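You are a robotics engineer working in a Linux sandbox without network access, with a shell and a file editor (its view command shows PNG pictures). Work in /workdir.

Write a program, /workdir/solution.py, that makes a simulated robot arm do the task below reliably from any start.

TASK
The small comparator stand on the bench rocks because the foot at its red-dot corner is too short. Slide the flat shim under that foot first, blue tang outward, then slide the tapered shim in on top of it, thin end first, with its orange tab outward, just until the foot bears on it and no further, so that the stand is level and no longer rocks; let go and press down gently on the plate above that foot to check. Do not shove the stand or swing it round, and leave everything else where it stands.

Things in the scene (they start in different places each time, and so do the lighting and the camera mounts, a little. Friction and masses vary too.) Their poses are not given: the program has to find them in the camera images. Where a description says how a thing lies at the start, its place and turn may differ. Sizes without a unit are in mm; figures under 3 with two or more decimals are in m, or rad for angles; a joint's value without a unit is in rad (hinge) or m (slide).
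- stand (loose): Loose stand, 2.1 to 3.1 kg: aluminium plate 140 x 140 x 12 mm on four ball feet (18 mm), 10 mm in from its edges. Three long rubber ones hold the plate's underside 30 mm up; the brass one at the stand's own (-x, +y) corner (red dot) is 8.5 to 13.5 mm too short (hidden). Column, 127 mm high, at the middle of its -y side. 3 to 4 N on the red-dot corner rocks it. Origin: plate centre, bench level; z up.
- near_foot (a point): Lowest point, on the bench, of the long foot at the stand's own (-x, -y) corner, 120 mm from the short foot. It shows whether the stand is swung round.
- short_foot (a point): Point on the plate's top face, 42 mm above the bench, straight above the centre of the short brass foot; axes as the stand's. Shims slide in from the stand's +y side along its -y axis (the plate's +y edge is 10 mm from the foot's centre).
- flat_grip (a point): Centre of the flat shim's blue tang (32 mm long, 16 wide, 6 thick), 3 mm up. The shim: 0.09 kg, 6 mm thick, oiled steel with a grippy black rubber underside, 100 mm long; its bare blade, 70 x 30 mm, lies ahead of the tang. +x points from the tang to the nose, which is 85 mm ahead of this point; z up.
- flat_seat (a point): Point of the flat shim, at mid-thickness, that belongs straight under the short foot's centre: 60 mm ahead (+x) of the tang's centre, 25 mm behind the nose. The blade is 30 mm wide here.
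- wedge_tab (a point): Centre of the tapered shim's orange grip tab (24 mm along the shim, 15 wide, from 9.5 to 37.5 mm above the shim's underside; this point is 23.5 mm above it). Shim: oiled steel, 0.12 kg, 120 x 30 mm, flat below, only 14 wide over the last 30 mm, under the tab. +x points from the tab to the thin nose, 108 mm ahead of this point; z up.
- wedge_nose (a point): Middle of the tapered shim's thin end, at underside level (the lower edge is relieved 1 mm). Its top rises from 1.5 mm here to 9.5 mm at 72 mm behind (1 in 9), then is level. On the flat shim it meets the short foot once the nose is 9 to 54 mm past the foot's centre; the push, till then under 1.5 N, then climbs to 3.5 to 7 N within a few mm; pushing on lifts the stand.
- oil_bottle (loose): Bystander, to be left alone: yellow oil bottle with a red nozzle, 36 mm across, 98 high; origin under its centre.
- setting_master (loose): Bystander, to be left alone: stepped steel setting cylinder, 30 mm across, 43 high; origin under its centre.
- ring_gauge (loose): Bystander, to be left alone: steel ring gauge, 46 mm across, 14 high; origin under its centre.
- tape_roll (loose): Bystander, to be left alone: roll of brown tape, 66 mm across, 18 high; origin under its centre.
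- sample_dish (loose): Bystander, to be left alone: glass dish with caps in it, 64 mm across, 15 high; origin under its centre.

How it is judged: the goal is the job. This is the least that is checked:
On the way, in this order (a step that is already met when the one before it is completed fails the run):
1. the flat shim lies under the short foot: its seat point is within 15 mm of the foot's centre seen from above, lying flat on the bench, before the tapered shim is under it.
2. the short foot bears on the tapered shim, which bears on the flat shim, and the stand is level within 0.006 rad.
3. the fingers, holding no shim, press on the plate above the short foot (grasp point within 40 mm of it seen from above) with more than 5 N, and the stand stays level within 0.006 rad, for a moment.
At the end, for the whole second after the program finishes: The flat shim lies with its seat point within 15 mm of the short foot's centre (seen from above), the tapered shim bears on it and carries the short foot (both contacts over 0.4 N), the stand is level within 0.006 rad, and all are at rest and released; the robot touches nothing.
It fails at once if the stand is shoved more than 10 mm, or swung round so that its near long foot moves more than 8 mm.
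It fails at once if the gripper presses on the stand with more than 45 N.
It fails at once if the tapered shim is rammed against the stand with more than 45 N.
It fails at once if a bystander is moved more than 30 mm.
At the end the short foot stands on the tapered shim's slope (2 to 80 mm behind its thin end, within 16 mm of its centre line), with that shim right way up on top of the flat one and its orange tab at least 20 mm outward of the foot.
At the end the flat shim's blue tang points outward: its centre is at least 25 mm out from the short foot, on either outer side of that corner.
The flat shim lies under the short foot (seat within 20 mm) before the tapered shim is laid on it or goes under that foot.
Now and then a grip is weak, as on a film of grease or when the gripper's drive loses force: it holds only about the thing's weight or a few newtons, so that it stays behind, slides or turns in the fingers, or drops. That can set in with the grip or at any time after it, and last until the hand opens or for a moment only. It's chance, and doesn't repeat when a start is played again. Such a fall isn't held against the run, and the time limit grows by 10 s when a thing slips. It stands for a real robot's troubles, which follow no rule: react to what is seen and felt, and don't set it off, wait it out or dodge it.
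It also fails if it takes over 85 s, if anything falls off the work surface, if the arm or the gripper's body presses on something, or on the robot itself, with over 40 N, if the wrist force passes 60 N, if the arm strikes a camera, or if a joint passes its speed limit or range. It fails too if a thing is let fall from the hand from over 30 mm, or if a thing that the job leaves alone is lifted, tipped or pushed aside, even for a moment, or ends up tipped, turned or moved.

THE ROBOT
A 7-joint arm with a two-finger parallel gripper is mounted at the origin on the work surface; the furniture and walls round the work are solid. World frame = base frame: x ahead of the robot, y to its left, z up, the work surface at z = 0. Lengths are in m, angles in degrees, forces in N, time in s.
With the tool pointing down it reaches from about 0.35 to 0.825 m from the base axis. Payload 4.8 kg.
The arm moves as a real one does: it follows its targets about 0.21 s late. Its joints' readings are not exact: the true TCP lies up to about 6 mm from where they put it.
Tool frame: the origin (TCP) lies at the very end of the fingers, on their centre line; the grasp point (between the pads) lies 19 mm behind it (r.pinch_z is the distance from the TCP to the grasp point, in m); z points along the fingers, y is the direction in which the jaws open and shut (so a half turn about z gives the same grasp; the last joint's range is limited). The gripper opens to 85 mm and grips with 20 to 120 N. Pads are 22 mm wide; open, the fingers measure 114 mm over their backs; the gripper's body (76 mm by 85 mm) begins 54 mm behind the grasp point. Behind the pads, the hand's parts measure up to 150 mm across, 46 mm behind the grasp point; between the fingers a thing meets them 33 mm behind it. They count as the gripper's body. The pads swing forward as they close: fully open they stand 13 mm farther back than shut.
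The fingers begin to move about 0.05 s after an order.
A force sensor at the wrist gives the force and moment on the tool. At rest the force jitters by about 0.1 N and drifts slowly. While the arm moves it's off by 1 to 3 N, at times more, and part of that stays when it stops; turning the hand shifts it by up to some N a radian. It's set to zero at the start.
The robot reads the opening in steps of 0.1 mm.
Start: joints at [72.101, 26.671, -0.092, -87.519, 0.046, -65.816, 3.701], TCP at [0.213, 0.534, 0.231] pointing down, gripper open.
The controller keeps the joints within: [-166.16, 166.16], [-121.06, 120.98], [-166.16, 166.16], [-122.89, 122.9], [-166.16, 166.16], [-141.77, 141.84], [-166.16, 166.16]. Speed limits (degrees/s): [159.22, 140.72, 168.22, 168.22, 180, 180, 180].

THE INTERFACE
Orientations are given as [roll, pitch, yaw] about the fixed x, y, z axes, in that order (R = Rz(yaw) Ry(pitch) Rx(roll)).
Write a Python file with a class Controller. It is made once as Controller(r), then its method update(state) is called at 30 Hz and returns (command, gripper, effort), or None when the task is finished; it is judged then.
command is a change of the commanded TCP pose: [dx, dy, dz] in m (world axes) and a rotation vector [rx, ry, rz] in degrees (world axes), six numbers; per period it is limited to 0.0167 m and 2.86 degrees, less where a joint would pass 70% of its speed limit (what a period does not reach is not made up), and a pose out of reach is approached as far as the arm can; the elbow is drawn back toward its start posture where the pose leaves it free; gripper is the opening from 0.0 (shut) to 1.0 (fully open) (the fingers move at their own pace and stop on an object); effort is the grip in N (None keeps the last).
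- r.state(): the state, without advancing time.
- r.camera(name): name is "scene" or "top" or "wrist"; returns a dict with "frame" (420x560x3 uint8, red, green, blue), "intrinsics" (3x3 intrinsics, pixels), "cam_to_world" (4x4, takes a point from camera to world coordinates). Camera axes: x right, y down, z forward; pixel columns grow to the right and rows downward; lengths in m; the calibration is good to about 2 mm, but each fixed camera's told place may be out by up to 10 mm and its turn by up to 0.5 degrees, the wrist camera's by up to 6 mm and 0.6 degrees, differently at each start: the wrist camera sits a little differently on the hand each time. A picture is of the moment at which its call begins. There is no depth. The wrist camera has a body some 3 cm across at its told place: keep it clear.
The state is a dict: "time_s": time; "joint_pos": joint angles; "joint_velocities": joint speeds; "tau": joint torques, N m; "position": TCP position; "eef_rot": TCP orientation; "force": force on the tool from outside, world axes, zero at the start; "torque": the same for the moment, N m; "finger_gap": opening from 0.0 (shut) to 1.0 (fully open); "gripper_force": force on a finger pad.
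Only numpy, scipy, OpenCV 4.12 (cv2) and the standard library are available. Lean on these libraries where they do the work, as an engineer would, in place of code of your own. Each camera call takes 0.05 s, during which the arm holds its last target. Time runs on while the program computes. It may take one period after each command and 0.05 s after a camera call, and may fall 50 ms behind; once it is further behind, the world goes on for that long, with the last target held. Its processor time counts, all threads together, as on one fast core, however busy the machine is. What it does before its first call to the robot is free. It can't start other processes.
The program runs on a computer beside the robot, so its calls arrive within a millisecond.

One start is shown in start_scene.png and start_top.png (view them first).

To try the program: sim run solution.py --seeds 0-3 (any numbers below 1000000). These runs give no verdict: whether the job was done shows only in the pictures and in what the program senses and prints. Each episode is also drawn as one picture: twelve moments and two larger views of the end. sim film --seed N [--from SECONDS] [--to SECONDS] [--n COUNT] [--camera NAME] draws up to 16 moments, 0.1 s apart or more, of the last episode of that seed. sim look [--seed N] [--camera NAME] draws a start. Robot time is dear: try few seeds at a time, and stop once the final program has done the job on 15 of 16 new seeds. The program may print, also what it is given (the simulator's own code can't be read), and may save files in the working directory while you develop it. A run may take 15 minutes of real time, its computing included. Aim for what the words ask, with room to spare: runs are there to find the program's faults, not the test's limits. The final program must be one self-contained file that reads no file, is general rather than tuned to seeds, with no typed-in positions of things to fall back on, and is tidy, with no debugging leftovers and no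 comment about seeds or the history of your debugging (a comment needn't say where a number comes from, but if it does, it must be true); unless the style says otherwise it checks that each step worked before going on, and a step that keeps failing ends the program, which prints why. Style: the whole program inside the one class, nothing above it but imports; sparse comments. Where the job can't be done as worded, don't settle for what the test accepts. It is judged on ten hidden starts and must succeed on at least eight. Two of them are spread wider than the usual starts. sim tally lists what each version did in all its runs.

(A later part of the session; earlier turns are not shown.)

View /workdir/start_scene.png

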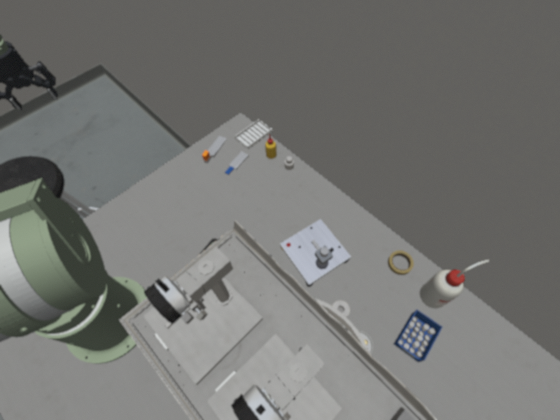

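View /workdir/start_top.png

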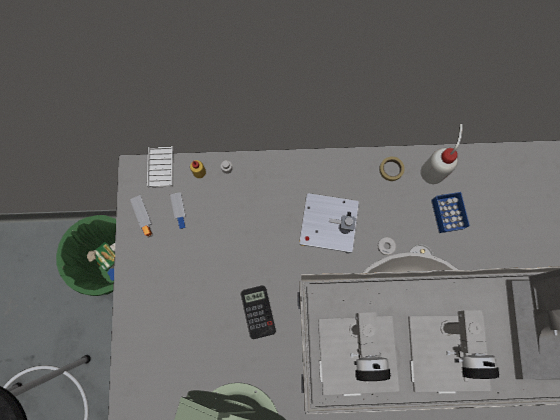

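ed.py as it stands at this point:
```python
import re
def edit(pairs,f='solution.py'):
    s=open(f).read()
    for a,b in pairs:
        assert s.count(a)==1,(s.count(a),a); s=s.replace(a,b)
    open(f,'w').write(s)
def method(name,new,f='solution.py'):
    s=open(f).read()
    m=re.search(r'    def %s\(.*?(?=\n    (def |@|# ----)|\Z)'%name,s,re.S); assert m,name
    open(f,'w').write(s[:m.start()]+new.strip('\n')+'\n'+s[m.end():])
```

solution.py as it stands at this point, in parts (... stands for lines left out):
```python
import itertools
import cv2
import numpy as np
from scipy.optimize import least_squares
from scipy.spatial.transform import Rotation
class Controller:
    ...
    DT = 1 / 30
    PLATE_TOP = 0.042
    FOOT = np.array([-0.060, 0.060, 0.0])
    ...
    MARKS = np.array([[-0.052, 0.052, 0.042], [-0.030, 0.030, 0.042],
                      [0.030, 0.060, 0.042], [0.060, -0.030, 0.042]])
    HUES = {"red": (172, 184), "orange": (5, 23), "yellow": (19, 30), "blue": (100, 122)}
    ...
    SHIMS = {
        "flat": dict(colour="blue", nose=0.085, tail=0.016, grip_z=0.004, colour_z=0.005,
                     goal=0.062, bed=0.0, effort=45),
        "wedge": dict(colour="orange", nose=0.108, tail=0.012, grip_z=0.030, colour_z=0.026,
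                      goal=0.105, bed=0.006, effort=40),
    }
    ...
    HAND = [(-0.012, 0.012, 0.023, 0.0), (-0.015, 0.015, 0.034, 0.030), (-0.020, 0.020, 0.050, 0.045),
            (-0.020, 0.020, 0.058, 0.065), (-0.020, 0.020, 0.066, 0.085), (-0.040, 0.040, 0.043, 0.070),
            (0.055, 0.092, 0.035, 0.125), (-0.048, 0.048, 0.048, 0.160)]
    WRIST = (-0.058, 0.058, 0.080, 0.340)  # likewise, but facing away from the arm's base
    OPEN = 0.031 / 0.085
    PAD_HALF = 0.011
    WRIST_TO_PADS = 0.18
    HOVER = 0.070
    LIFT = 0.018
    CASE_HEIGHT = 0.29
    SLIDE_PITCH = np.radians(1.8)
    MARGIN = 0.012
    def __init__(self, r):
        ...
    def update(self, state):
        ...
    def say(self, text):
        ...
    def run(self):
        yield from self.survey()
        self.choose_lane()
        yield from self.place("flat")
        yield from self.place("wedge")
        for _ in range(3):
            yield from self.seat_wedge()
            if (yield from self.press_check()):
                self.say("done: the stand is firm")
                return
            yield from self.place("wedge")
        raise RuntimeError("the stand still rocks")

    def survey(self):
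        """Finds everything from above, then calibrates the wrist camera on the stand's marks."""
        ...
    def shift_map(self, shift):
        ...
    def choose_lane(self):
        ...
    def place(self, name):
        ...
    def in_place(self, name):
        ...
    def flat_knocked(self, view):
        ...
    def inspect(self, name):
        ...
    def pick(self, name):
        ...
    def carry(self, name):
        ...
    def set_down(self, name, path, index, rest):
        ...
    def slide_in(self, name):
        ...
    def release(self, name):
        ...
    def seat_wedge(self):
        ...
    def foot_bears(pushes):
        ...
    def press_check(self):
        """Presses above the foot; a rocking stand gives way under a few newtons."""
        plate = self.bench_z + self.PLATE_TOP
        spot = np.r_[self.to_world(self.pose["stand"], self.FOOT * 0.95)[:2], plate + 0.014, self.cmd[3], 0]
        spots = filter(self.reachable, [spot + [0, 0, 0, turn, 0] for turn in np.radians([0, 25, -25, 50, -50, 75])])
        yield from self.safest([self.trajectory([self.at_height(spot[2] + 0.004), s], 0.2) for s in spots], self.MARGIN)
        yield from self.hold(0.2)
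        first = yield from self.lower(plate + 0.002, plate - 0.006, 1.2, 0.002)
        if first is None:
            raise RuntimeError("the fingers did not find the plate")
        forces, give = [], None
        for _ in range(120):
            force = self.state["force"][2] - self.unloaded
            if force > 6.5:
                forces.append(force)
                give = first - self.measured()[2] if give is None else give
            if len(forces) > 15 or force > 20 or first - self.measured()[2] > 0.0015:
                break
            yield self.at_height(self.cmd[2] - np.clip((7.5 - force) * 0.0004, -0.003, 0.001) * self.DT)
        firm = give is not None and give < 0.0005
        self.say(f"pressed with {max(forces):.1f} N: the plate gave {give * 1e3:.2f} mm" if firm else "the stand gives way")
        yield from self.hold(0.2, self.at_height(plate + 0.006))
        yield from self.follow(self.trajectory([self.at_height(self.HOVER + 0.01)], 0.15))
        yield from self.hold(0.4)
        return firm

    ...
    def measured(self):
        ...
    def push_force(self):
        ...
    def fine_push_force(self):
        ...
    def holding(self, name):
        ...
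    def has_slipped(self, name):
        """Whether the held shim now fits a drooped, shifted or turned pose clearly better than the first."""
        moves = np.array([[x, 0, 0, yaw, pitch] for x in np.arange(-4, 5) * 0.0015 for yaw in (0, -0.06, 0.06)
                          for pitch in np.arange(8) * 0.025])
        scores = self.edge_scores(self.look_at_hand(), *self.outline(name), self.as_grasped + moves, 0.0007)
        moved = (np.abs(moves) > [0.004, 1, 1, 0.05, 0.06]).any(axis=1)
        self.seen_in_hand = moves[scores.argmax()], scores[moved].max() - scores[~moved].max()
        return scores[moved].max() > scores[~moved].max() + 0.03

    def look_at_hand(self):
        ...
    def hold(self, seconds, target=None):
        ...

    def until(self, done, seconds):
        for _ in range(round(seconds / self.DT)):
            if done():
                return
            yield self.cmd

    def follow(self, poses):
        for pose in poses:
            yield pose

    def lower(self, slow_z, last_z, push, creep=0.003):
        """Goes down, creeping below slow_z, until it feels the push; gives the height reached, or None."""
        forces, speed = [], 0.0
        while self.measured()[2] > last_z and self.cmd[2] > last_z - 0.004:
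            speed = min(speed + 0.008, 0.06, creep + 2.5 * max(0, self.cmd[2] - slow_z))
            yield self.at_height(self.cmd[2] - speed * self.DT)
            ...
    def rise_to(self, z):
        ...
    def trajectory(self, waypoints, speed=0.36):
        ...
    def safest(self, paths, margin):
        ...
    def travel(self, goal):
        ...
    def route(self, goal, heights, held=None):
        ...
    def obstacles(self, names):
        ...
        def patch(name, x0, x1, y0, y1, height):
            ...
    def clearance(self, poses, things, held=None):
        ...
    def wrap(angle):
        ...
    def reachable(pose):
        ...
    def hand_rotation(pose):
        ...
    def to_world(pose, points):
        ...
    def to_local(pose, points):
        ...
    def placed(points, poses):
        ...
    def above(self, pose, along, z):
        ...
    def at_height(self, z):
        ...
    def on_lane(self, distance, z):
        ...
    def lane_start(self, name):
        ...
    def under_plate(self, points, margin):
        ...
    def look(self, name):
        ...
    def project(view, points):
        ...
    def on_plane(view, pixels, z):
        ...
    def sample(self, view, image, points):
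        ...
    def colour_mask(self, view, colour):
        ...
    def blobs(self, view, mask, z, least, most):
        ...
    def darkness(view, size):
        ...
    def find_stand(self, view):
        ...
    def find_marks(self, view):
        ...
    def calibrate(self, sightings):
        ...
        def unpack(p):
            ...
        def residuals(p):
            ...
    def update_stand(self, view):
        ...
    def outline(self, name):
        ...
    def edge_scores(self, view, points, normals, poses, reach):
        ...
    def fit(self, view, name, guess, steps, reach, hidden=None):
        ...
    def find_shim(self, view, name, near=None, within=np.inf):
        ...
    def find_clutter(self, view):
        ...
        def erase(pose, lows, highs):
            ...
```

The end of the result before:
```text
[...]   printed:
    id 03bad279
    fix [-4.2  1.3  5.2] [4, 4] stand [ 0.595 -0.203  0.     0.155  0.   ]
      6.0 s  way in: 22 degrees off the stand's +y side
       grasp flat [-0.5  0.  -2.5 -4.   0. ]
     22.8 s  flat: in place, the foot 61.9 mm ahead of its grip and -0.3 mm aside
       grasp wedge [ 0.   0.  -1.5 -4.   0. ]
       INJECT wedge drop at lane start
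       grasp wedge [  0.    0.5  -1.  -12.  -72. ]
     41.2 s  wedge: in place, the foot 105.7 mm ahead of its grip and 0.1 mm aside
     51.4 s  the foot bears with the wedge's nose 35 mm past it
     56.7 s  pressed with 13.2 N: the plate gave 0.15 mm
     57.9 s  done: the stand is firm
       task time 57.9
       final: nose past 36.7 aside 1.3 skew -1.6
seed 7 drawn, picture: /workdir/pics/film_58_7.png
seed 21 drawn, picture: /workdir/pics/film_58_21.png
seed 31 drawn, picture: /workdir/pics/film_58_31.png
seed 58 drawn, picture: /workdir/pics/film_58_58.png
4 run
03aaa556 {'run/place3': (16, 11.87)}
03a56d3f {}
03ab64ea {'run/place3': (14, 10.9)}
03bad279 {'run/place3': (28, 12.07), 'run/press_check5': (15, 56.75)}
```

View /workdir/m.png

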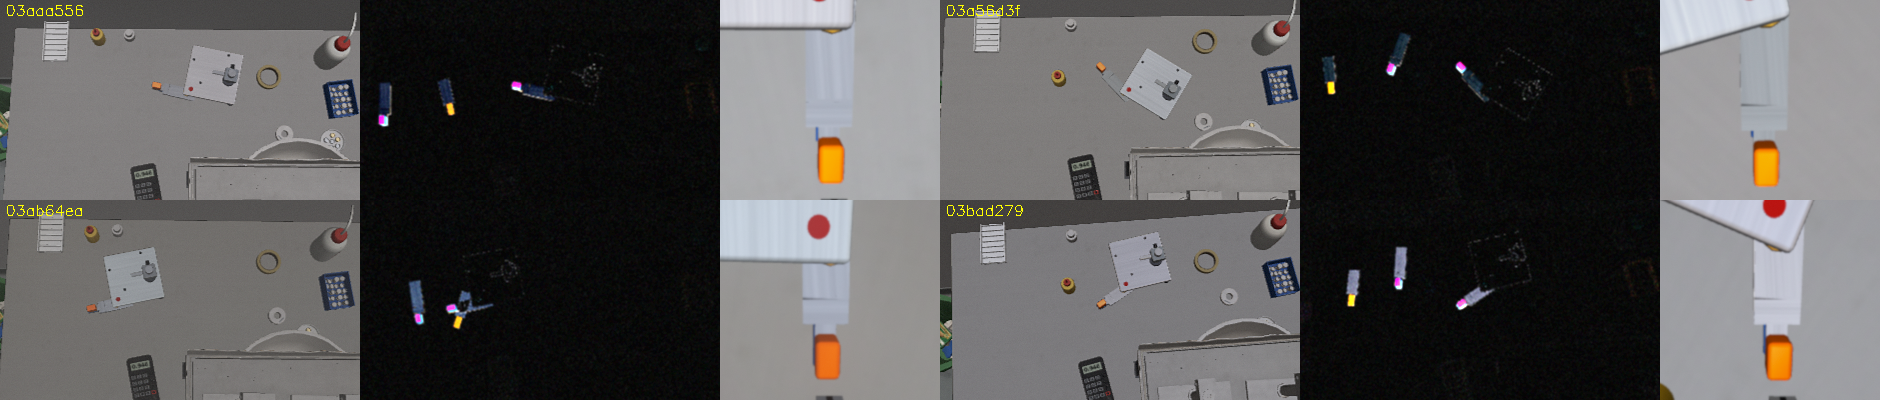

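```bash
cd /workdir; python3 - <<'E'
from ed import *
edit([("        self.seen_in_hand = moves[scores.argmax()], scores[moved].max() - scores[~moved].max()\n",""),
('''            if (yield from self.press_check()):
                self.say("done: the stand is firm")
                return
            yield from self.place("wedge")
''','''            if (yield from self.press_check()):
                yield from self.inspect("wedge")
                if not self.in_place("wedge"):
                    raise RuntimeError("the stand is firm but the wedge lies askew")
                self.say("done: the stand is firm")
                return
            yield from self.place("wedge")
'''),
('''    def follow(self, poses):
        for pose in poses:
            yield pose

''',''),
('''        yield from self.follow(self.trajectory([self.at_height(self.HOVER + 0.01)], 0.15))
        yield from self.hold(0.4)
''','''        yield from self.trajectory([self.at_height(self.HOVER)], 0.15)
'''),
])
import re
s=open('solution.py').read()
s=re.sub(r'yield from self\.follow\((.*)\)\n',r'yield from \1\n',s)
open('solution.py','w').write(s)
E
cat solution.py; awk 'length>120' solution.py | wc -l
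```

```text
import itertools

import cv2
import numpy as np
from scipy.optimize import least_squares
from scipy.spatial.transform import Rotation


class Controller:
    """Shims the stand's short foot. Poses are [x, y, z, yaw, nose-down pitch] in m and rad."""

    DT = 1 / 30
    PLATE_TOP = 0.042
    FOOT = np.array([-0.060, 0.060, 0.0])
    # Red dot and three holes on the plate's top face, in the stand's frame.
    MARKS = np.array([[-0.052, 0.052, 0.042], [-0.030, 0.030, 0.042],
                      [0.030, 0.060, 0.042], [0.060, -0.030, 0.042]])
    HUES = {"red": (172, 184), "orange": (5, 23), "yellow": (19, 30), "blue": (100, 122)}
    # A shim's origin is where the pads hold it, grip_z above its underside; x points to the nose.
    # "goal" is how far short of the foot the origin is let go, "bed" the height it then lies on.
    SHIMS = {
        "flat": dict(colour="blue", nose=0.085, tail=0.016, grip_z=0.004, colour_z=0.005,
                     goal=0.062, bed=0.0, effort=45),
        "wedge": dict(colour="orange", nose=0.108, tail=0.012, grip_z=0.030, colour_z=0.026,
                      goal=0.105, bed=0.006, effort=40),
    }
    # The part-open hand as boxes: x from, x to, half width, underside above the fingertips.
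    HAND = [(-0.012, 0.012, 0.023, 0.0), (-0.015, 0.015, 0.034, 0.030), (-0.020, 0.020, 0.050, 0.045),
            (-0.020, 0.020, 0.058, 0.065), (-0.020, 0.020, 0.066, 0.085), (-0.040, 0.040, 0.043, 0.070),
            (0.055, 0.092, 0.035, 0.125), (-0.048, 0.048, 0.048, 0.160)]
    WRIST = (-0.058, 0.058, 0.080, 0.340)  # likewise, but facing away from the arm's base
    OPEN = 0.031 / 0.085
    PAD_HALF = 0.011
    WRIST_TO_PADS = 0.18
    HOVER = 0.070
    LIFT = 0.018
    CASE_HEIGHT = 0.29
    SLIDE_PITCH = np.radians(1.8)
    MARGIN = 0.012

    def __init__(self, r):
        self.r = r
        self.state = r.state()
        self.cmd = self.measured()
        self.cmd_rot = Rotation.from_euler("xyz", self.state["eef_rot"], degrees=True)
        self.opening, self.effort = self.OPEN, 40
        hand = np.eye(4)  # x toward the camera, z up
        hand[:3, :3], hand[:3, 3] = (self.cmd_rot * Rotation.from_euler("x", np.pi)).as_matrix(), self.cmd[:3]
        self.camera_in_hand = np.linalg.inv(hand) @ r.camera("wrist")["cam_to_world"]
        self.camera_fix = np.eye(4)
        self.pose = {}
        self.clutter = None
        self.lane_turn = 0.0
        self.bench_z = None  # TCP reading at which shut fingertips meet the bench
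        self.unloaded = 0.0  # upward force reading before the last touch
        self.in_hand = self.as_grasped = self.tip_above_underside = None
        self.job = self.run()

    def update(self, state):
        self.state = state
        try:
            target = next(self.job)
        except StopIteration:
            return None
        except RuntimeError as why:
            print("Stopped:", why)
            return None
        rot = self.hand_rotation(target)
        command = np.r_[target[:3] - self.cmd[:3], (rot * self.cmd_rot.inv()).as_rotvec(degrees=True)]
        self.cmd, self.cmd_rot = np.array(target), rot
        return command, self.opening, self.effort

    def say(self, text):
        print(f"{self.state['time_s']:5.1f} s  {text}")

    # ---- the job ----

    def run(self):
        yield from self.survey()
        self.choose_lane()
        yield from self.place("flat")
        yield from self.place("wedge")
        for _ in range(3):
            yield from self.seat_wedge()
            if (yield from self.press_check()):
                yield from self.inspect("wedge")
                if not self.in_place("wedge"):
                    raise RuntimeError("the stand is firm but the wedge lies askew")
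                self.say("done: the stand is firm")
                return
            yield from self.place("wedge")
        raise RuntimeError("the stand still rocks")

    def survey(self):
        """Finds everything from above, then calibrates the wrist camera on the stand's marks."""
        top = self.look("top")
        self.pose["stand"] = self.find_stand(top)
        for name in self.SHIMS:
            self.pose[name] = self.find_shim(top, name)
        self.clutter = self.find_clutter(top)
        sightings = []
        yaw = self.cmd[3]
        for spot, turn, margin in (([-0.01, 0.01, 0.18], 0.0, 0.045), ([-0.05, 0.04, 0.16], -1.3, 0.025)):
            pose = np.r_[self.to_world(self.pose["stand"], spot), yaw + turn, 0]
            steps = (0, -0.015, 0.015, -0.03, 0.03, -0.05, -0.07)
            yield from self.safest([self.trajectory([pose + [dx, 0, 0, 0, 0]]) for dx in steps], margin)
            yield from self.hold(0.35)
            view = self.look("wrist")
            seen, pixels = self.find_marks(view)
            if len(seen) < 3 or seen[0] != 0:
                raise RuntimeError("cannot see the marks on the plate")
            sightings.append((view, seen, pixels))
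            self.shift_map(self.on_plane(view, pixels[0], self.PLATE_TOP) - self.to_world(self.pose["stand"], self.MARKS[0]))
        stand, self.camera_fix = self.calibrate(sightings)
        self.shift_map(stand[:3] - self.pose["stand"][:3])
        self.pose["stand"] = stand

    def shift_map(self, shift):
        self.clutter[:, :2] += shift[:2]
        for pose in self.pose.values():
            pose[:2] += shift[:2]

    def choose_lane(self):
        """Takes the stand's +y side, or the nearest free direction round the same corner."""
        best = None
        for turn in sorted(np.arange(-30, 91, 7.5), key=abs):
            self.lane_turn = np.radians(turn)
            room = self.MARGIN
            for name, shim in self.SHIMS.items():
                z = shim["bed"] + shim["grip_z"] - 0.004
                poses = [self.on_lane(d, z) for d in np.linspace(shim["goal"], self.lane_start(name), 6)]
                things = self.obstacles(["wedge"] if name == "flat" else [])
                room = min(room, self.clearance(poses, things, name).min())
            poses = [self.on_lane(d, 0.020) for d in np.linspace(0.075, 0.135, 6)]
            room = min(room, self.clearance(poses, self.obstacles([])).min())
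            if self.reachable(self.on_lane(0.135, 0)) and self.reachable(self.on_lane(0, 0)) and (best is None or room > best[0] + 0.001):
                best = room, turn
            if best and best[0] >= self.MARGIN:
                break
        if best is None or best[0] < -0.003:
            raise RuntimeError("there is no free way in to the short foot")
        self.lane_turn = np.radians(best[1])
        self.say(f"way in: {best[1]:.0f} degrees off the stand's +y side")

    def place(self, name):
        """Brings a shim under the foot and lets go; repeats until the camera sees it there."""
        for attempt in range(5):
            view = yield from self.inspect(name)
            if name == "wedge" and attempt and self.flat_knocked(view):
                yield from self.place("flat")
                yield from self.inspect(name)
            if self.in_place(name):
                ahead, aside, _ = self.to_local(self.pose[name], self.on_lane(0, 0)[:3]) * 1e3
                self.say(f"{name}: in place, the foot {ahead:.1f} mm ahead of its grip and {aside:.1f} mm aside")
                return
            if attempt < 4:
                if (yield from self.pick(name)) and (yield from self.carry(name)):
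                    yield from self.slide_in(name)
                yield from self.release(name)
        raise RuntimeError(f"could not get the {name} shim under the foot")

    def in_place(self, name):
        shim, pose = self.SHIMS[name], self.pose[name]
        ahead, aside, _ = self.to_local(pose, self.on_lane(0, 0)[:3])
        skew = abs(self.wrap(pose[3] - self.on_lane(0, 0)[3]))
        near, far = (0.055, 0.067) if name == "flat" else (0.045, shim["nose"] + 0.003)
        return near < ahead < far and abs(aside) < 0.006 and skew < 0.15

    def flat_knocked(self, view):
        """Whether the flat shim shows out of place beside a wedge that was dropped."""
        ahead, aside, _ = self.to_local(self.pose["wedge"], self.pose["flat"][:3])
        if -0.04 < ahead < 0.135 and abs(aside) < 0.035:
            return False
        try:
            self.pose["flat"] = self.find_shim(view, "flat", self.pose["flat"], 0.04)
        except RuntimeError:
            return False
        return not self.in_place("flat")

    def inspect(self, name):
        """Locates a shim with the wrist camera; the top camera helps if it has gone astray."""
        for retry in (False, True):
            if retry:
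                yield from self.travel(np.r_[self.cmd[:2], 0.2, self.cmd[3], 0])
            else:
                yield from self.travel(self.above(self.pose[name], -0.022, self.HOVER))
            yield from self.hold(0.3)
            view = self.look("wrist")
            try:
                seen = self.find_shim(view, name, self.pose[name], 0.2 if retry else 0.04)
            except RuntimeError:
                if retry:
                    raise
                continue
            self.pose[name] = seen
            if retry:
                yield from self.travel(self.above(seen, -0.022, self.HOVER))
                yield from self.hold(0.3)
                view = self.look("wrist")
                self.pose[name] = self.find_shim(view, name, seen, 0.04)
            self.update_stand(view)
            return view

    def pick(self, name):
        shim, pose = self.SHIMS[name], self.pose[name]
        self.opening, self.effort = self.OPEN, 20
        if name == "flat":
            yield from self.trajectory([self.above(pose, -0.001, 0.035)], 0.15)
            expected, doubt = (0.0, 0.007) if self.bench_z is None else (self.bench_z, 0.002)
            z = yield from self.lower(expected + doubt, expected - 0.009, 2.5)
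            if z is None:
                raise RuntimeError("the fingers did not find the bench")
            self.bench_z = z + 0.0007
            yield from self.rise_to(z + 0.0028)
        else:
            z = self.bench_z + pose[2] - 0.006
            yield from self.trajectory([self.above(pose, 0, z + 0.025), self.above(pose, 0, z)], 0.1)
            yield from self.hold(0.3)
        # The closing pads press the shim down, so the arm is made ready to yield upward.
        self.opening = 0.0
        yield self.at_height(self.measured()[2] + 0.002)
        yield from self.until(lambda: self.state["gripper_force"] > 10, 0.6)
        hand = self.measured()
        yield from self.hold(0.15)
        self.effort = shim["effort"]
        yield from self.hold(0.25)
        along = self.to_local(hand, pose[:3])[0]
        self.in_hand = np.array([along, 0, pose[2] - hand[2], 0, pose[4] if pose[4] < -0.04 else 0])
        self.tip_above_underside = hand[2] - self.bench_z - (pose[2] - shim["grip_z"])
        if not self.holding(name):
            self.say(f"{name}: the grasp missed")
            return False
        view, self.as_grasped = self.look_at_hand(), self.in_hand
        for step in (0.0015, 0.0005):
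            self.as_grasped, _ = self.fit(view, name, self.as_grasped, step * np.array([1, 1, 1, 8, 0]), max(step, 0.0006))
        return True

    def carry(self, name):
        """Takes the held shim, low over the bench, to the start of the lane."""
        rest = self.bench_z + self.tip_above_underside
        low = rest + self.LIFT
        goal = self.on_lane(self.lane_start(name) + self.in_hand[0], low)
        path = self.route(goal, (low, low + 0.040, low + 0.095), name)
        for i, target in enumerate(path):
            yield target
            if not self.holding(name):
                self.say(f"{name}: dropped")
                yield from self.hold(0.3)
                return False
            if i % 8 == 7 and self.has_slipped(name):
                self.say(f"{name}: slipping, setting it down")
                yield from self.set_down(name, path, i, rest)
                return False
        return True

    def set_down(self, name, path, index, rest):
        """Lowers the held shim at the nearest free spot on its path."""
        things = self.obstacles(["stand", "wedge"] if name == "flat" else ["stand"])
        spots = sorted(range(0, len(path), 3), key=lambda i: abs(i - index))
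        free = next((i for i in spots if self.clearance([np.r_[path[i, :2], rest, path[i, 3:]]], things, name).min() > 0.005), 0)
        yield from path[index:free:1 if free > index else -1]
        end = rest + self.SHIMS[name]["bed"] + 0.003
        yield from self.lower(end - 0.002, end, 6, 0.006)
        yield from self.hold(0.1, self.at_height(self.measured()[2]))

    def slide_in(self, name):
        """Feels for the shim's bed, then slides it toward the foot with only its nose down."""
        shim = self.SHIMS[name]
        rest = self.bench_z + shim["bed"] + self.tip_above_underside
        pitch = self.SLIDE_PITCH - self.in_hand[4]
        yield from self.trajectory([np.r_[self.cmd[:4], pitch]])
        if name == "flat":
            # The thin tang turns softly in the pads, so the first firm touch is the tang's own.
            z = yield from self.lower(rest + 0.002, rest - 0.005, 2.5)
            if z is not None and self.holding(name):
                yield from self.rise_to(z + 0.0024)
        else:
            nose_down = rest + shim["nose"] * self.SLIDE_PITCH
            z = yield from self.lower(nose_down + 0.001, rest - 0.002, 1.0)
            # In a weak grip the wedge settles on the flat shim without being felt.
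            z = rest + 0.001 if z is None else z + 0.0004
            yield self.at_height(z)
        if z is None or not self.holding(name):
            self.say(f"{name}: lost before it was slid in")
            return
        goal = self.on_lane(shim["goal"] + self.in_hand[0], self.cmd[2])
        goal[4] = pitch
        start, raised = self.push_force(), 0.0
        for target in self.trajectory([goal], 0.04):
            if self.state["force"][2] - self.unloaded > 5:
                raised = min(raised + 0.0002, 0.003)
            yield target + [0, 0, raised, 0, 0]
            if not self.holding(name) or self.push_force() - start > 12:
                self.say(f"{name}: slipped or met something while sliding in")
                yield from self.hold(0.3, self.above(self.measured(), -0.002, self.cmd[2]))
                return
        yield from self.hold(0.35)

    def release(self, name):
        self.holding(name)
        self.opening = self.OPEN
        yield from self.hold(0.2)
        yield from self.until(lambda: self.state["finger_gap"] > self.OPEN - 0.03, 1.0)

    def seat_wedge(self):
        """Pushes the free wedge with shut fingers, so that it lies flat and only its own drag is felt."""
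        shim, pose = self.SHIMS["wedge"], self.pose["wedge"]
        touch = -shim["tail"] - self.PAD_HALF
        z = self.bench_z + 0.022
        self.opening = 0.0
        along = touch - 0.009
        yield from self.trajectory([self.above(pose, along, self.HOVER - 0.01), self.above(pose, along, z)], 0.12)
< truncated lines 313-519 >
...es[:, :1]), [self.WRIST])):
            cos, sin = np.cos(heading), np.sin(heading)
            x, y = dx * cos + dy * sin, np.abs(dy * cos - dx * sin)
            gaps += [np.maximum(np.maximum(np.maximum(x0 - x, x - x1), y - half), 1.5 * (over + under)).min(axis=0)
                     for x0, x1, half, under in boxes]
        return np.min(gaps, axis=0)

    # ---- geometry ----

    @staticmethod
    def wrap(angle):
        return (angle + np.pi) % (2 * np.pi) - np.pi

    @staticmethod
    def reachable(pose):
        """Not too near the base, and within the last joint's range."""
        return np.hypot(*pose[:2]) > 0.35 and abs(np.arctan2(pose[1], pose[0]) - pose[3]) < np.radians(158)

    @staticmethod
    def hand_rotation(pose):
        return Rotation.from_euler("xyz", [np.pi, pose[4], pose[3]])

    @staticmethod
    def to_world(pose, points):
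        return Rotation.from_euler("z", pose[3]).apply(np.array(points, float)) + pose[:3]

    @staticmethod
    def to_local(pose, points):
        return Rotation.from_euler("z", -pose[3]).apply(np.array(points, float) - pose[:3])

    @staticmethod
    def placed(points, poses):
        return points @ Rotation.from_euler("yz", poses[:, [4, 3]]).as_matrix().transpose(0, 2, 1) + poses[:, None, :3]

    def above(self, pose, along, z):
        return np.r_[self.to_world(pose, [along, 0, 0])[:2], z, pose[3], 0]

    def at_height(self, z):
        return np.r_[self.cmd[:2], z, self.cmd[3:]]

    def on_lane(self, distance, z):
        stand = self.pose["stand"]
        foot = np.r_[self.to_world(stand, self.FOOT), stand[3] - np.pi / 2 + self.lane_turn, 0]
        return self.above(foot, -distance, z)

    def lane_start(self, name):
        """How far from the foot a shim's origin is when its nose just clears the plate."""
        return self.SHIMS[name]["nose"] + 0.022 + 0.02 * max(0, -self.lane_turn)

    def under_plate(self, points, margin):
        return np.abs(self.to_local(self.pose["stand"], points)[:, :2]).max(axis=1) < 0.07 + margin

    # ---- vision ----

    def look(self, name):
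        shot = self.r.camera(name)
        told = shot["cam_to_world"]
        return dict(rgb=shot["frame"], K=shot["intrinsics"], T=told @ self.camera_fix if name == "wrist" else told,
                    smooth=cv2.GaussianBlur(shot["frame"].astype(np.float32), (3, 3), 0.6))

    @staticmethod
    def project(view, points):
        p = (points - view["T"][:3, 3]) @ (view["T"][:3, :3] @ view["K"].T)
        return p[..., :2] / p[..., 2:]

    @staticmethod
    def on_plane(view, pixels, z):
        pixels = np.asarray(pixels, float)
        rays = np.concatenate([pixels, np.ones_like(pixels[..., :1])], axis=-1)
        rays = rays @ (view["T"][:3, :3] @ np.linalg.inv(view["K"])).T
        return view["T"][:3, 3] + rays * (z - view["T"][2, 3]) / rays[..., 2:]

    def sample(self, view, image, points):
        pixels = self.project(view, points).astype(np.float32)
        return cv2.remap(image, pixels, None, cv2.INTER_LINEAR, borderMode=cv2.BORDER_REPLICATE)

    def colour_mask(self, view, colour):
        hue, saturation, value = cv2.split(cv2.cvtColor(view["rgb"], cv2.COLOR_RGB2HSV))
        low, high = self.HUES[colour]
        return ((hue.astype(int) - low) % 180 <= high - low) & (saturation > 105) & (value > 40)

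    def blobs(self, view, mask, z, least, most):
        """(pixel, point at height z) of each patch whose area there lies between least and most mm^2."""
        _, _, stats, centres = cv2.connectedComponentsWithStats(mask.astype(np.uint8))
        height, width = mask.shape
        found = []
        for (left, top, w, h, count), pixel in zip(stats[1:], centres[1:]):
            if count < 4 or left == 0 or top == 0 or left + w == width or top + h == height:
                continue
            point, right, down = self.on_plane(view, pixel + [[0, 0], [1, 0], [0, 1]], z)
            if least < count * np.linalg.norm(np.cross(right - point, down - point)) * 1e6 < most:
                found.append((pixel, point))
        return found

    @staticmethod
    def darkness(view, size):
        grey = view["rgb"].max(axis=2)
        return 1 - grey / np.maximum(cv2.morphologyEx(grey, cv2.MORPH_CLOSE, np.ones((size, size), np.uint8)), 60, dtype=np.float32)

    def find_stand(self, view):
        """The red dot that has the plate's three holes round it."""
        dark = cv2.GaussianBlur(self.darkness(view, 7), (5, 5), 1.0)
        yaws = np.radians(np.arange(-180, 180, 1.0))
        turned = np.stack([Rotation.from_euler("z", yaws[:, None]).apply(m - self.MARKS[0]) for m in self.MARKS[1:]], axis=1)
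        best = 0.06, None
        for _, dot in self.blobs(view, self.colour_mask(view, "red"), self.PLATE_TOP, 25, 260):
            score = self.sample(view, dark, dot + turned).min(axis=1)
            score *= self.sample(view, dark, dot + turned[:, :2] * 0.6).max(axis=1) < 0.5 * score
            if score.max() > best[0]:
                yaw = yaws[score.argmax()]
                best = score.max(), np.r_[self.to_world(np.r_[dot, yaw], -self.MARKS[0]), yaw, 0]
        if best[1] is None:
            raise RuntimeError("cannot see the stand")
        return best[1]

    def find_marks(self, view):
        """Indices and pixels of the plate's marks in a wrist picture."""
        expected = self.to_world(self.pose["stand"], self.MARKS)
        dots = self.blobs(view, self.colour_mask(view, "red"), self.PLATE_TOP, 70, 180)
        holes = self.blobs(view, self.darkness(view, 31) > 0.45, self.PLATE_TOP, 18, 70)
        found = {}
        for i, (blobs, within) in enumerate([(dots, 0.04)] + [(holes, 0.010)] * 3):
            misses = [np.linalg.norm(point - expected[i]) for _, point in blobs]
            if misses and min(misses) < within:
                found[i], point = blobs[np.argmin(misses)]
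                if i == 0:
                    expected += point - expected[0]
        return list(found), np.array(list(found.values()))

    def calibrate(self, sightings):
        """Solves for the stand's pose and the wrist camera's mounting error together."""
        def unpack(p):
            fix = np.eye(4)
            fix[:3, :3], fix[:3, 3] = Rotation.from_rotvec(p[6:]).as_matrix(), p[3:6]
            return np.array([p[0], p[1], 0, p[2], 0]), fix

        def residuals(p):
            stand, fix = unpack(p)
            marks = self.to_world(stand, self.MARKS)
            errors = [(self.project(dict(view, T=view["T"] @ fix), marks[seen]) - pixels).ravel() / 0.3
                      for view, seen, pixels in sightings]
            return np.concatenate(errors + [p[3:6] / 0.005, p[6:] / 0.005])

        result = least_squares(residuals, np.r_[self.pose["stand"][[0, 1, 3]], np.zeros(6)], method="lm")
        if np.abs(result.fun).max() > 8:
            raise RuntimeError("the marks on the plate do not fit together")
        return unpack(result.x)

    def update_stand(self, view):
        """Takes the stand's place afresh from a close picture of its corner."""
        seen, pixels = self.find_marks(view)
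        if len(seen) >= 2 and seen[0] == 0:
            shift = self.on_plane(view, pixels[0], self.PLATE_TOP) - self.to_world(self.pose["stand"], self.MARKS[0])
            if np.linalg.norm(shift) < 0.008:
                self.pose["stand"][:2] += shift[:2]

    def outline(self, name):
        """Points along a shim's upper edges, and the edges' normals."""
        if name == "flat":
            edges = [((15, 15, 6), (85, 15, 6)), ((-16, 8, 6), (15, 8, 6)),
                     ((85, 0, 6), (85, 15, 6)), ((-16, 0, 6), (-16, 8, 6)), ((15.5, 0, 6), (15.5, 15, 6))]
        else:
            edges = [((36, 15, 9.5), (108, 15, 1.5)), ((18, 15, 9.5), (36, 15, 9.5)), ((108, 0, 1.5), (108, 15, 1.5)),
                     ((-12, 7.5, 37.5), (12, 7.5, 37.5)), ((-12, 0, 37.5), (-12, 7.5, 37.5)), ((12, 0, 37.5), (12, 7.5, 37.5))]
        points, normals = [], []
        for a, b in np.array(edges) * 1e-3:
            lengthwise = a[0] != b[0]
            count = round(np.linalg.norm(b - a) / (0.005 if lengthwise else 0.003))
            for share, side in itertools.product((np.arange(count) + 0.5) / count, (1, -1)):
                points.append((a + share * (b - a)) * [1, side, 1] - [0, 0, self.SHIMS[name]["grip_z"]])
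                normals.append([0, 1, 0] if lengthwise else [1, 0, 0])
        return np.array(points), np.array(normals)

    def edge_scores(self, view, points, normals, poses, reach):
        inner, outer = (self.sample(view, view["smooth"], self.placed(points + s * normals, poses)) for s in (-reach, reach))
        return np.log(np.linalg.norm(inner - outer, axis=2) + 6).mean(axis=1)

    def fit(self, view, name, guess, steps, reach, hidden=None):
        """The pose on a grid round the guess at which the shim's outline lies best on edges."""
        points, normals = self.outline(name)
        if hidden is not None:
            points, normals = points[~hidden], normals[~hidden]
        grid = np.meshgrid(*[np.arange(-2, 3) * step if step else [0.0] for step in steps])
        poses = guess + np.stack(grid, axis=-1).reshape(-1, 5)
        scores = self.edge_scores(view, points, normals, poses, reach)
        return poses[scores.argmax()], scores.max()

    def find_shim(self, view, name, near=None, within=np.inf):
        """The coloured grip that has a plain grey blade ahead of it."""
        shim = self.SHIMS[name]
        points, normals = self.outline(name)
        mask = self.colour_mask(view, shim["colour"])
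        blade = np.array([[x, y, 0.005 - shim["grip_z"]]
                          for x in np.linspace(0.038, shim["nose"] - 0.008, 7) for y in (-0.008, 0, 0.008)])
        best = 0, None
        for pixel, centre in self.blobs(view, mask, shim["colour_z"], 200, 1800):
            if near is not None and np.linalg.norm(centre[:2] - near[:2]) > within:
                continue
            bed, may_tilt = 0.0, False
            if name == "wedge" and near is not None:
                # Close to the flat shim, the wedge lies either on it or tilted against it.
                ahead, aside, _ = self.to_local(self.pose["flat"], centre)
                bed = shim["bed"] * (-0.050 < ahead < 0.06 and abs(aside) < 0.02)
                may_tilt = not bed and np.hypot(ahead - 0.03, aside) < 0.16
                centre = self.on_plane(view, pixel, shim["colour_z"] + bed)
            poses = np.tile(np.r_[centre[:2], bed + shim["grip_z"], 0, 0], (180, 1))
            poses[:, 3] = np.radians(np.arange(-180, 180, 2))
            if within < 0.1:
                poses = poses[np.abs(self.wrap(poses[:, 3] - near[3])) < 1.0]
            else:
                steel = self.sample(view, view["smooth"], self.placed(blade, poses))
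                grey = np.median(steel, axis=(1, 2))
                plain = np.percentile(np.abs(steel - np.median(steel, axis=1, keepdims=True)).max(axis=2), 80, axis=1)
                poses = poses[(plain < 0.12 * grey) & (np.ptp(steel.mean(axis=1), axis=1) < 0.3 * grey) & (grey > 60)]
                if not len(poses):
                    continue
            pose = poses[self.edge_scores(view, points, normals, poses, 0.003).argmax()]
            hidden = self.under_plate(self.to_world(pose, points), 0.012)
            fine = view["T"][2, 3] / view["K"][0, 0]
            for step in (0.002, 0.001, 0.0004):
                steps = step * np.array([1, 1, 0, 12, 30 * may_tilt])
                pose, score = self.fit(view, name, pose, steps, max(fine, step * 1.2), hidden)
            grip = points[points[:, 0] <= 0.012] * [0.6, 0.5, 1]
            if self.sample(view, mask.astype(np.float32), self.placed(grip, pose[None])).mean() > 0.6 and score > best[0]:
                best = score, pose
        if best[1] is None:
            raise RuntimeError(f"cannot see the {name} shim")
        return best[1]

    def find_clutter(self, view):
        """Points (x, y, height) on whatever else stands on the bench."""
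        cell = 0.0025
        xs, ys = np.meshgrid(np.arange(0.2, 0.8, cell), np.arange(-0.5, 0.4, cell), indexing="ij")
        ground = np.stack([xs, ys, np.full_like(xs, 0.012)], axis=-1)
        plan = np.log(self.sample(view, view["smooth"], ground) + 10)
        slope = np.hypot(cv2.Sobel(plan, -1, 1, 0), cv2.Sobel(plan, -1, 0, 1)).max(axis=2) / 8
        busy = (slope > 0.04).astype(np.uint8)

        def erase(pose, lows, highs):
            corners = self.to_world(pose, list(itertools.product(*zip(lows, highs))))
            cells = (self.on_plane(view, self.project(view, corners), 0.012)[:, :2] - ground[0, 0, :2]) / cell
            cv2.fillConvexPoly(busy, cv2.convexHull(np.round(cells[:, ::-1]).astype(np.int32)), 0)

        erase(self.pose["stand"], (-0.08, -0.08, 0), (0.08, 0.08, 0.05))
        erase(self.pose["stand"], (-0.035, -0.075, 0), (0.04, -0.02, 0.13))
        reach = []
        for name, shim in self.SHIMS.items():
            erase(self.pose[name], (-shim["tail"] - 0.01, -0.024, -shim["grip_z"]), (shim["nose"] + 0.008, 0.024, 0.008))
            reach += [self.pose[name][1], self.to_world(self.pose[name], [shim["nose"], 0, 0])[1]]
        busy[ys > max(reach) + 0.005] = 0

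        bottles = []
        yellow = cv2.morphologyEx(self.colour_mask(view, "yellow").astype(np.uint8), cv2.MORPH_CLOSE, np.ones((3, 3)))
        nozzles = [point for _, point in self.blobs(view, self.colour_mask(view, "red"), 0.085, 60, 500)]
        for _, body in self.blobs(view, yellow, 0.035, 500, 2500):
            for nozzle in nozzles:
                if np.linalg.norm(nozzle[:2] - body[:2]) < 0.02:
                    erase(np.r_[nozzle[:2], 0, 0], (-0.024, -0.024, 0), (0.024, 0.024, 0.09))
                    bottles += [[nozzle[0] + radius * np.cos(a), nozzle[1] + radius * np.sin(a), height]
                                for radius, height in ((0.018, 0.074), (0.009, 0.098)) for a in np.arange(0, 6.2, 0.5)]

        # Small things count as high as the setting master. The long outline beside the robot
        # is the case's rim, and the long edge beyond the stand is the wall.
        _, labels, stats, _ = cv2.connectedComponentsWithStats(busy)
        keep = (busy > 0) & (stats[:, cv2.CC_STAT_AREA] >= 10)[labels]
        near = xs[stats[:, cv2.CC_STAT_TOP], 0] < self.pose["stand"][0] - 0.1
        rim = keep & ((stats[:, cv2.CC_STAT_WIDTH] * cell > 0.2) & near)[labels]
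        rim[rim.sum(axis=1).argmax() + 12:] = False
        tall = self.on_plane(view, self.project(view, ground[rim]), self.CASE_HEIGHT)
        ground[..., 2] = 0.045
        ground[rim] = tall
        wall = np.argmax(np.median(slope, axis=1) * (xs[:, 0] > self.pose["stand"][0] + 0.06)) // 2 * 2
        keep[wall], ground[wall, :, 2] = True, 1.0
        return np.vstack([ground[::2, ::2][keep[::2, ::2]], np.reshape(bottles, (-1, 3))])
13
```

```bash
cd /workdir; python3 - <<'E'
from ed import *
method('inspect','''
    def inspect(self, name):
        """Locates a shim with the wrist camera, searching from higher up if it has gone astray."""
        try:
            return (yield from self.close_look(name))
        except RuntimeError:
            yield from self.travel(np.r_[self.cmd[:2], 0.2, self.cmd[3], 0])
            yield from self.hold(0.3)
            self.pose[name] = self.find_shim(self.look("wrist"), name, self.pose[name], 0.2)
            return (yield from self.close_look(name))

    def close_look(self, name):
        yield from self.travel(self.above(self.pose[name], -0.022, self.HOVER))
        yield from self.hold(0.3)
        view = self.look("wrist")
        self.pose[name] = self.find_shim(view, name, self.pose[name], 0.04)
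        self.update_stand(view)
        return view
''')
edit([('''            self.shift_map(self.on_plane(view, pixels[0], self.PLATE_TOP) - self.to_world(self.pose["stand"], self.MARKS[0]))
''','''            self.shift_map(self.dot_error(view, pixels[0]))
'''),
('''            shift = self.on_plane(view, pixels[0], self.PLATE_TOP) - self.to_world(self.pose["stand"], self.MARKS[0])
''','''            shift = self.dot_error(view, pixels[0])
'''),
("    def update_stand(",'''    def dot_error(self, view, pixel):
        return self.on_plane(view, pixel, self.PLATE_TOP) - self.to_world(self.pose["stand"], self.MARKS[0])

    def update_stand('''),
('''            if self.reachable(self.on_lane(0.135, 0)) and self.reachable(self.on_lane(0, 0)) and (best is None or room > best[0] + 0.001):
''','''            in_reach = all(self.reachable(self.on_lane(d, 0)) for d in (0, 0.135))
            if in_reach and (best is None or room > best[0] + 0.001):
'''),
('''            self.as_grasped, _ = self.fit(view, name, self.as_grasped, step * np.array([1, 1, 1, 8, 0]), max(step, 0.0006))
''','''            steps = step * np.array([1, 1, 1, 8, 0])
            self.as_grasped, _ = self.fit(view, name, self.as_grasped, steps, max(step, 0.0006))
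'''),
('''        free = next((i for i in spots if self.clearance([np.r_[path[i, :2], rest, path[i, 3:]]], things, name).min() > 0.005), 0)
''','''        lowered = path * [1, 1, 0, 1, 1] + [0, 0, rest, 0, 0]
        free = next((i for i in spots if self.clearance([lowered[i]], things, name).min() > 0.005), 0)
'''),
('''        return 1 - grey / np.maximum(cv2.morphologyEx(grey, cv2.MORPH_CLOSE, np.ones((size, size), np.uint8)), 60, dtype=np.float32)
''','''        surround = cv2.morphologyEx(grey, cv2.MORPH_CLOSE, np.ones((size, size), np.uint8))
        return 1 - grey / np.maximum(surround, 60, dtype=np.float32)
'''),
('''        turned = np.stack([Rotation.from_euler("z", yaws[:, None]).apply(m - self.MARKS[0]) for m in self.MARKS[1:]], axis=1)
''','''        turned = self.placed(self.MARKS[1:] - self.MARKS[0], np.outer(yaws, [0, 0, 0, 1, 0]))
'''),
('''            edges = [((36, 15, 9.5), (108, 15, 1.5)), ((18, 15, 9.5), (36, 15, 9.5)), ((108, 0, 1.5), (108, 15, 1.5)),
                     ((-12, 7.5, 37.5), (12, 7.5, 37.5)), ((-12, 0, 37.5), (-12, 7.5, 37.5)), ((12, 0, 37.5), (12, 7.5, 37.5))]
''','''            edges = [((36, 15, 9.5), (108, 15, 1.5)), ((18, 15, 9.5), (36, 15, 9.5)),
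                     ((108, 0, 1.5), (108, 15, 1.5)), ((-12, 7.5, 37.5), (12, 7.5, 37.5)),
                     ((-12, 0, 37.5), (-12, 7.5, 37.5)), ((12, 0, 37.5), (12, 7.5, 37.5))]
'''),
('''self.placed(points + s * normals, poses)) for s in (-reach, reach))''','''self.placed(points + s * normals, poses))
                        for s in (-reach, reach))'''),
('''            grip = points[points[:, 0] <= 0.012] * [0.6, 0.5, 1]
            if self.sample(view, mask.astype(np.float32), self.placed(grip, pose[None])).mean() > 0.6 and score > best[0]:
''','''            grip = self.placed(points[points[:, 0] <= 0.012] * [0.6, 0.5, 1], pose[None])
            if self.sample(view, mask.astype(np.float32), grip).mean() > 0.6 and score > best[0]:
'''),
('''            erase(self.pose[name], (-shim["tail"] - 0.01, -0.024, -shim["grip_z"]), (shim["nose"] + 0.008, 0.024, 0.008))
''','''            erase(self.pose[name], (-shim["tail"] - 0.01, -0.024, -shim["grip_z"]),
                  (shim["nose"] + 0.008, 0.024, 0.008))
'''),
('''                                for radius, height in ((0.018, 0.074), (0.009, 0.098)) for a in np.arange(0, 6.2, 0.5)]''','''                                for radius, height in ((0.018, 0.074), (0.009, 0.098))
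                                for a in np.arange(0, 6.2, 0.5)]'''),
])
s=open('offline.py').read()
s=s.replace("        im=im[175","        cl=c.clutter; nb=(cl[:,2]==.098).sum()//13; nr=(np.abs(cl[:,2]-.29)<1e-6).sum(); W=cl[cl[:,2]==1,0][0]\n        print('CHK',sd,nb,nr,round(W,3),c0['flat'][:2].round(2),c0['wedge'][:2].round(2),int(np.degrees(c0['flat'][3])),int(np.degrees(c0['wedge'][3])),'BAD' if nb!=1 or nr<150 or not .67<W<.79 or min(c0['flat'][1],c0['wedge'][1])<-.02 or max(c0['flat'][1],c0['wedge'][1])>.36 else '')\n        im=im[175")
s=s.replace("        c.say=","        c0=dict(c.pose); c.say=")
open('offline.py','w').write(s)
E
awk 'length>120{print FILENAME":"FNR": "$0}' solution.py; OMP_NUM_THREADS=1 python3 offline.py all > o2.txt; grep -E "BAD|ERR" o2.txt; grep -c CHK o2.txt; sed -n 305,500p solution.py
```

```text
solution.py:360:         self.say(f"pressed with {max(forces):.1f} N: the plate gave {give * 1e3:.2f} mm" if firm else "the stand gives way")
solution.py:470:         things = things[np.linalg.norm(things[:, :2] - middle[:2], axis=1) < np.linalg.norm((goal - start)[:2]) / 2 + 0.25]
solution.py:474:             for back, shares, turned in itertools.product((0.03, 0.07, 0.12, 0.17), ([0.5], [0], [1], [0, 1]), (0.5, 0, 1)):
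CHK 25 1 525 0.795 [0.39 0.22] [0.53 0.18] 9 -25 BAD
CHK 53 1 676 0.79 [0.52 0.05] [0.59 0.26] 10 1 BAD
CHK 121 1 339 0.645 [0.41 0.11] [0.36 0.26] 0 6 BAD
120
        touch = -shim["tail"] - self.PAD_HALF
        z = self.bench_z + 0.022
        self.opening = 0.0
        along = touch - 0.009
        yield from self.trajectory([self.above(pose, along, self.HOVER - 0.01), self.above(pose, along, z)], 0.12)
        yield from self.hold(0.3)
        foot = self.to_local(pose, self.on_lane(0, 0)[:3])[0]
        pushes, stop = [], np.inf
        while along < stop:
            if shim["nose"] + along - touch - foot > 0.066:
                yield from self.hold(0.5, self.above(pose, along - 0.008, z))
                raise RuntimeError("the wedge went in all the way without meeting the foot")
            along += 0.005 * self.DT
            yield self.above(pose, along, z)
            pushes.append(self.fine_push_force())
            # The unshimmed corner sags on the rubber feet: it is level a little way into the climb.
            if self.foot_bears(pushes):
                stop = min(stop, along + 0.0024)
            if len(pushes) > 20 and np.mean(pushes[-3:]) - np.median(pushes[:15]) > 2.4:
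                break
        reached = self.to_local(pose, self.measured()[:3])[0]
        yield from self.hold(0.35, self.above(pose, reached - 0.007, z))
        travel = reached + 0.001 - touch
        self.pose["wedge"] = self.above(pose, travel, pose[2])
        self.say(f"the foot bears with the wedge's nose {(shim['nose'] + travel - foot) * 1e3:.0f} mm past it")

    @staticmethod
    def foot_bears(pushes):
        """The foot shows as a steady climb in the push; merely meeting the tab is one small step."""
        if len(pushes) < 24:
            return False
        before, between, now = np.reshape(pushes[-15:], (3, 5)).mean(axis=1)
        drag = np.median(pushes[-75:-15])
        return min(between - before, now - between) > 0.12 and now - max(drag, np.median(pushes[:15]) + 0.3) > 0.8

    def press_check(self):
        """Presses above the foot; a rocking stand gives way under a few newtons."""
        plate = self.bench_z + self.PLATE_TOP
        spot = np.r_[self.to_world(self.pose["stand"], self.FOOT * 0.95)[:2], plate + 0.014, self.cmd[3], 0]
        spots = filter(self.reachable, [spot + [0, 0, 0, turn, 0] for turn in np.radians([0, 25, -25, 50, -50, 75])])
        yield from self.safest([self.trajectory([self.at_height(spot[2] + 0.004), s], 0.2) for s in spots], self.MARGIN)
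        yield from self.hold(0.2)
        first = yield from self.lower(plate + 0.002, plate - 0.006, 1.2, 0.002)
        if first is None:
            raise RuntimeError("the fingers did not find the plate")
        forces, give = [], None
        for _ in range(120):
            force = self.state["force"][2] - self.unloaded
            if force > 6.5:
                forces.append(force)
                give = first - self.measured()[2] if give is None else give
            if len(forces) > 15 or force > 20 or first - self.measured()[2] > 0.0015:
                break
            yield self.at_height(self.cmd[2] - np.clip((7.5 - force) * 0.0004, -0.003, 0.001) * self.DT)
        firm = give is not None and give < 0.0005
        self.say(f"pressed with {max(forces):.1f} N: the plate gave {give * 1e3:.2f} mm" if firm else "the stand gives way")
        yield from self.hold(0.2, self.at_height(plate + 0.006))
        yield from self.trajectory([self.at_height(self.HOVER)], 0.15)
        return firm

    # ---- sensing by hand ----

    def measured(self):
        x_axis = Rotation.from_euler("xyz", self.state["eef_rot"], degrees=True).apply([1, 0, 0])
        return np.r_[self.state["position"], np.arctan2(x_axis[1], x_axis[0]), -np.arcsin(x_axis[2])]

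    def push_force(self):
        return -self.state["force"][:2] @ [np.cos(self.cmd[3]), np.sin(self.cmd[3])]

    def fine_push_force(self):
        """The push at the fingertips, read from the wrist moment, which is far less noisy than the force."""
        return self.state["torque"][:2] @ [-np.sin(self.cmd[3]), np.cos(self.cmd[3])] / self.WRIST_TO_PADS

    def holding(self, name):
        """Whether the shim is between the pads; while it is, its pose follows the hand."""
        held = 0.008 < self.state["finger_gap"] * 0.085 < 0.020
        if held:
            self.pose[name] = self.above(self.measured(), self.in_hand[0], self.SHIMS[name]["grip_z"])
        return held

    def has_slipped(self, name):
        """Whether the held shim now fits a drooped, shifted or turned pose clearly better than the first."""
        moves = np.array([[x, 0, 0, yaw, pitch] for x in np.arange(-4, 5) * 0.0015 for yaw in (0, -0.06, 0.06)
                          for pitch in np.arange(8) * 0.025])
        scores = self.edge_scores(self.look_at_hand(), *self.outline(name), self.as_grasped + moves, 0.0007)
        moved = (np.abs(moves) > [0.004, 1, 1, 0.05, 0.06]).any(axis=1)
        return scores[moved].max() > scores[~moved].max() + 0.03

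    def look_at_hand(self):
        return dict(self.look("wrist"), T=self.camera_in_hand @ self.camera_fix)

    # ---- motion ----

    def hold(self, seconds, target=None):
        for _ in range(round(seconds / self.DT)):
            yield self.cmd if target is None else target

    def until(self, done, seconds):
        for _ in range(round(seconds / self.DT)):
            if done():
                return
            yield self.cmd

    def lower(self, slow_z, last_z, push, creep=0.003):
        """Goes down, creeping below slow_z, until it feels the push; gives the height reached, or None."""
        forces, speed = [], 0.0
        while self.measured()[2] > last_z and self.cmd[2] > last_z - 0.004:
            speed = min(speed + 0.008, 0.06, creep + 2.5 * max(0, self.cmd[2] - slow_z))
            yield self.at_height(self.cmd[2] - speed * self.DT)
            forces.append(self.state["force"][2])
            if len(forces) > 10:
                self.unloaded = np.median(forces[-25:-4])
                if forces[-1] - self.unloaded > (push if self.measured()[2] < slow_z + 0.002 else 6):
                    return self.measured()[2]
        return None

    def rise_to(self, z):
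        """A small lift off a contact; the joints stick, so it is steered by the measured height."""
        start = self.measured()[2]
        yield self.at_height(z + 0.0025)
        for _ in range(45):
            if self.measured()[2] > start + 0.0004:
                break
            yield self.at_height(self.cmd[2] + 0.002 * self.DT)
        yield from self.hold(0.4, self.at_height(z - 0.0003))
        for _ in range(75):
            error = z - self.measured()[2]
            if abs(error) < 0.0008:
                return
            yield self.at_height(self.cmd[2] + np.sign(error) * 0.004 * self.DT)
        raise RuntimeError("the hand would not settle just above the bench")

    def trajectory(self, waypoints, speed=0.36):
        """Eased moves from the commanded pose through the waypoints, overlapped at the corners."""
        moves = np.diff([self.cmd, *waypoints], axis=0)
        moves = moves[np.abs(moves).max(axis=1) > 1e-5]
        if not len(moves):
            return self.cmd[None]
        length = np.linalg.norm(moves[:, :3], axis=1)
        spans = np.max([1.57 * length / speed, 1.57 * np.abs(moves[:, 3]) / 1.35, 0.25 + 2 * np.sqrt(length)], axis=0)
        starts = np.r_[0, np.cumsum(spans[:-1] - 0.25 * np.minimum(spans[:-1], spans[1:]))]
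        t = np.arange(1, (starts[-1] + spans[-1]) / self.DT + 1)[:, None] * self.DT
        return self.cmd + (0.5 - 0.5 * np.cos(np.pi * np.clip((t - starts) / spans, 0, 1))) @ moves

    def safest(self, paths, margin):
        """Follows the first path that keeps the margin from the clutter, or else the roomiest."""
        rooms = [min(self.clearance(path[::4], self.clutter).min(), margin) for path in paths]
        yield from paths[np.argmax(rooms)]

    def travel(self, goal):
        yield from self.route(goal, (self.HOVER, 0.15))

    def route(self, goal, heights, held=None):
        """The lowest, shortest path to the goal that keeps clear of things."""
        things = self.obstacles([n for n in ("stand", "flat", "wedge") if n != held])
        speed = 0.25 if held else 0.36
        lead = []
        start = self.cmd.copy()
        if held:
            # A nose under the plate is drawn straight out before it is raised.
            while self.under_plate(self.to_world(start, [[self.SHIMS[held]["nose"], y, 0] for y in (-0.015, 0, 0.015)]),
                                   0.006).any():
                start = self.above(start, -0.005, self.cmd[2] + 0.001)
            lead = [start]
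        middle = (start + goal) / 2
        things = things[np.linalg.norm(things[:, :2] - middle[:2], axis=1) < np.linalg.norm((goal - start)[:2]) / 2 + 0.25]
        needed = np.minimum(self.MARGIN, self.clearance([self.cmd, goal], things, held)) - 0.002
        detours = [[]]
        if held:
            for back, shares, turned in itertools.product((0.03, 0.07, 0.12, 0.17), ([0.5], [0], [1], [0, 1]), (0.5, 0, 1)):
                vias = start + np.outer(shares, goal - start) - [back, 0, 0, 0, 0]
                vias[:, 3] = start[3] + turned * (goal[3] - start[3])
                if all(map(self.reachable, vias)):
                    detours.append(list(vias))
        best = None
        for z, vias in itertools.product(heights, detours):
            points = [np.r_[p[:2], max(p[2], z), p[3:]] for p in (start, *vias, goal)]
            if not held and np.linalg.norm((goal - start)[:2]) < 0.04:
                points = [np.r_[start[:2], max(start[2], min(z, goal[2] - 0.015)), start[3:]]]
            path = self.trajectory(lead + points + [goal], speed)
            short = np.max(needed - self.clearance(path[::3], things, held), initial=0)
            if best is None or short < best[0] - 0.001:
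                best = short, path
            if short <= 0:
                break
        return best[1]

    def obstacles(self, names):
        """Points (x, y, height) on the clutter and on the named things."""
        def patch(name, x0, x1, y0, y1, height):
            xs, ys = (np.linspace(a, b, int((b - a) / 0.012) + 2) for a, b in ((x0, x1), (y0, y1)))
            points = self.to_world(self.pose[name], [[x, y, 0] for x in xs for y in ys])
            points[:, 2] = height
            return points

        parts = {"stand": [(-0.07, 0.07, -0.07, 0.07, 0.042), (-0.03, 0.035, -0.07, -0.02, 0.127),
```

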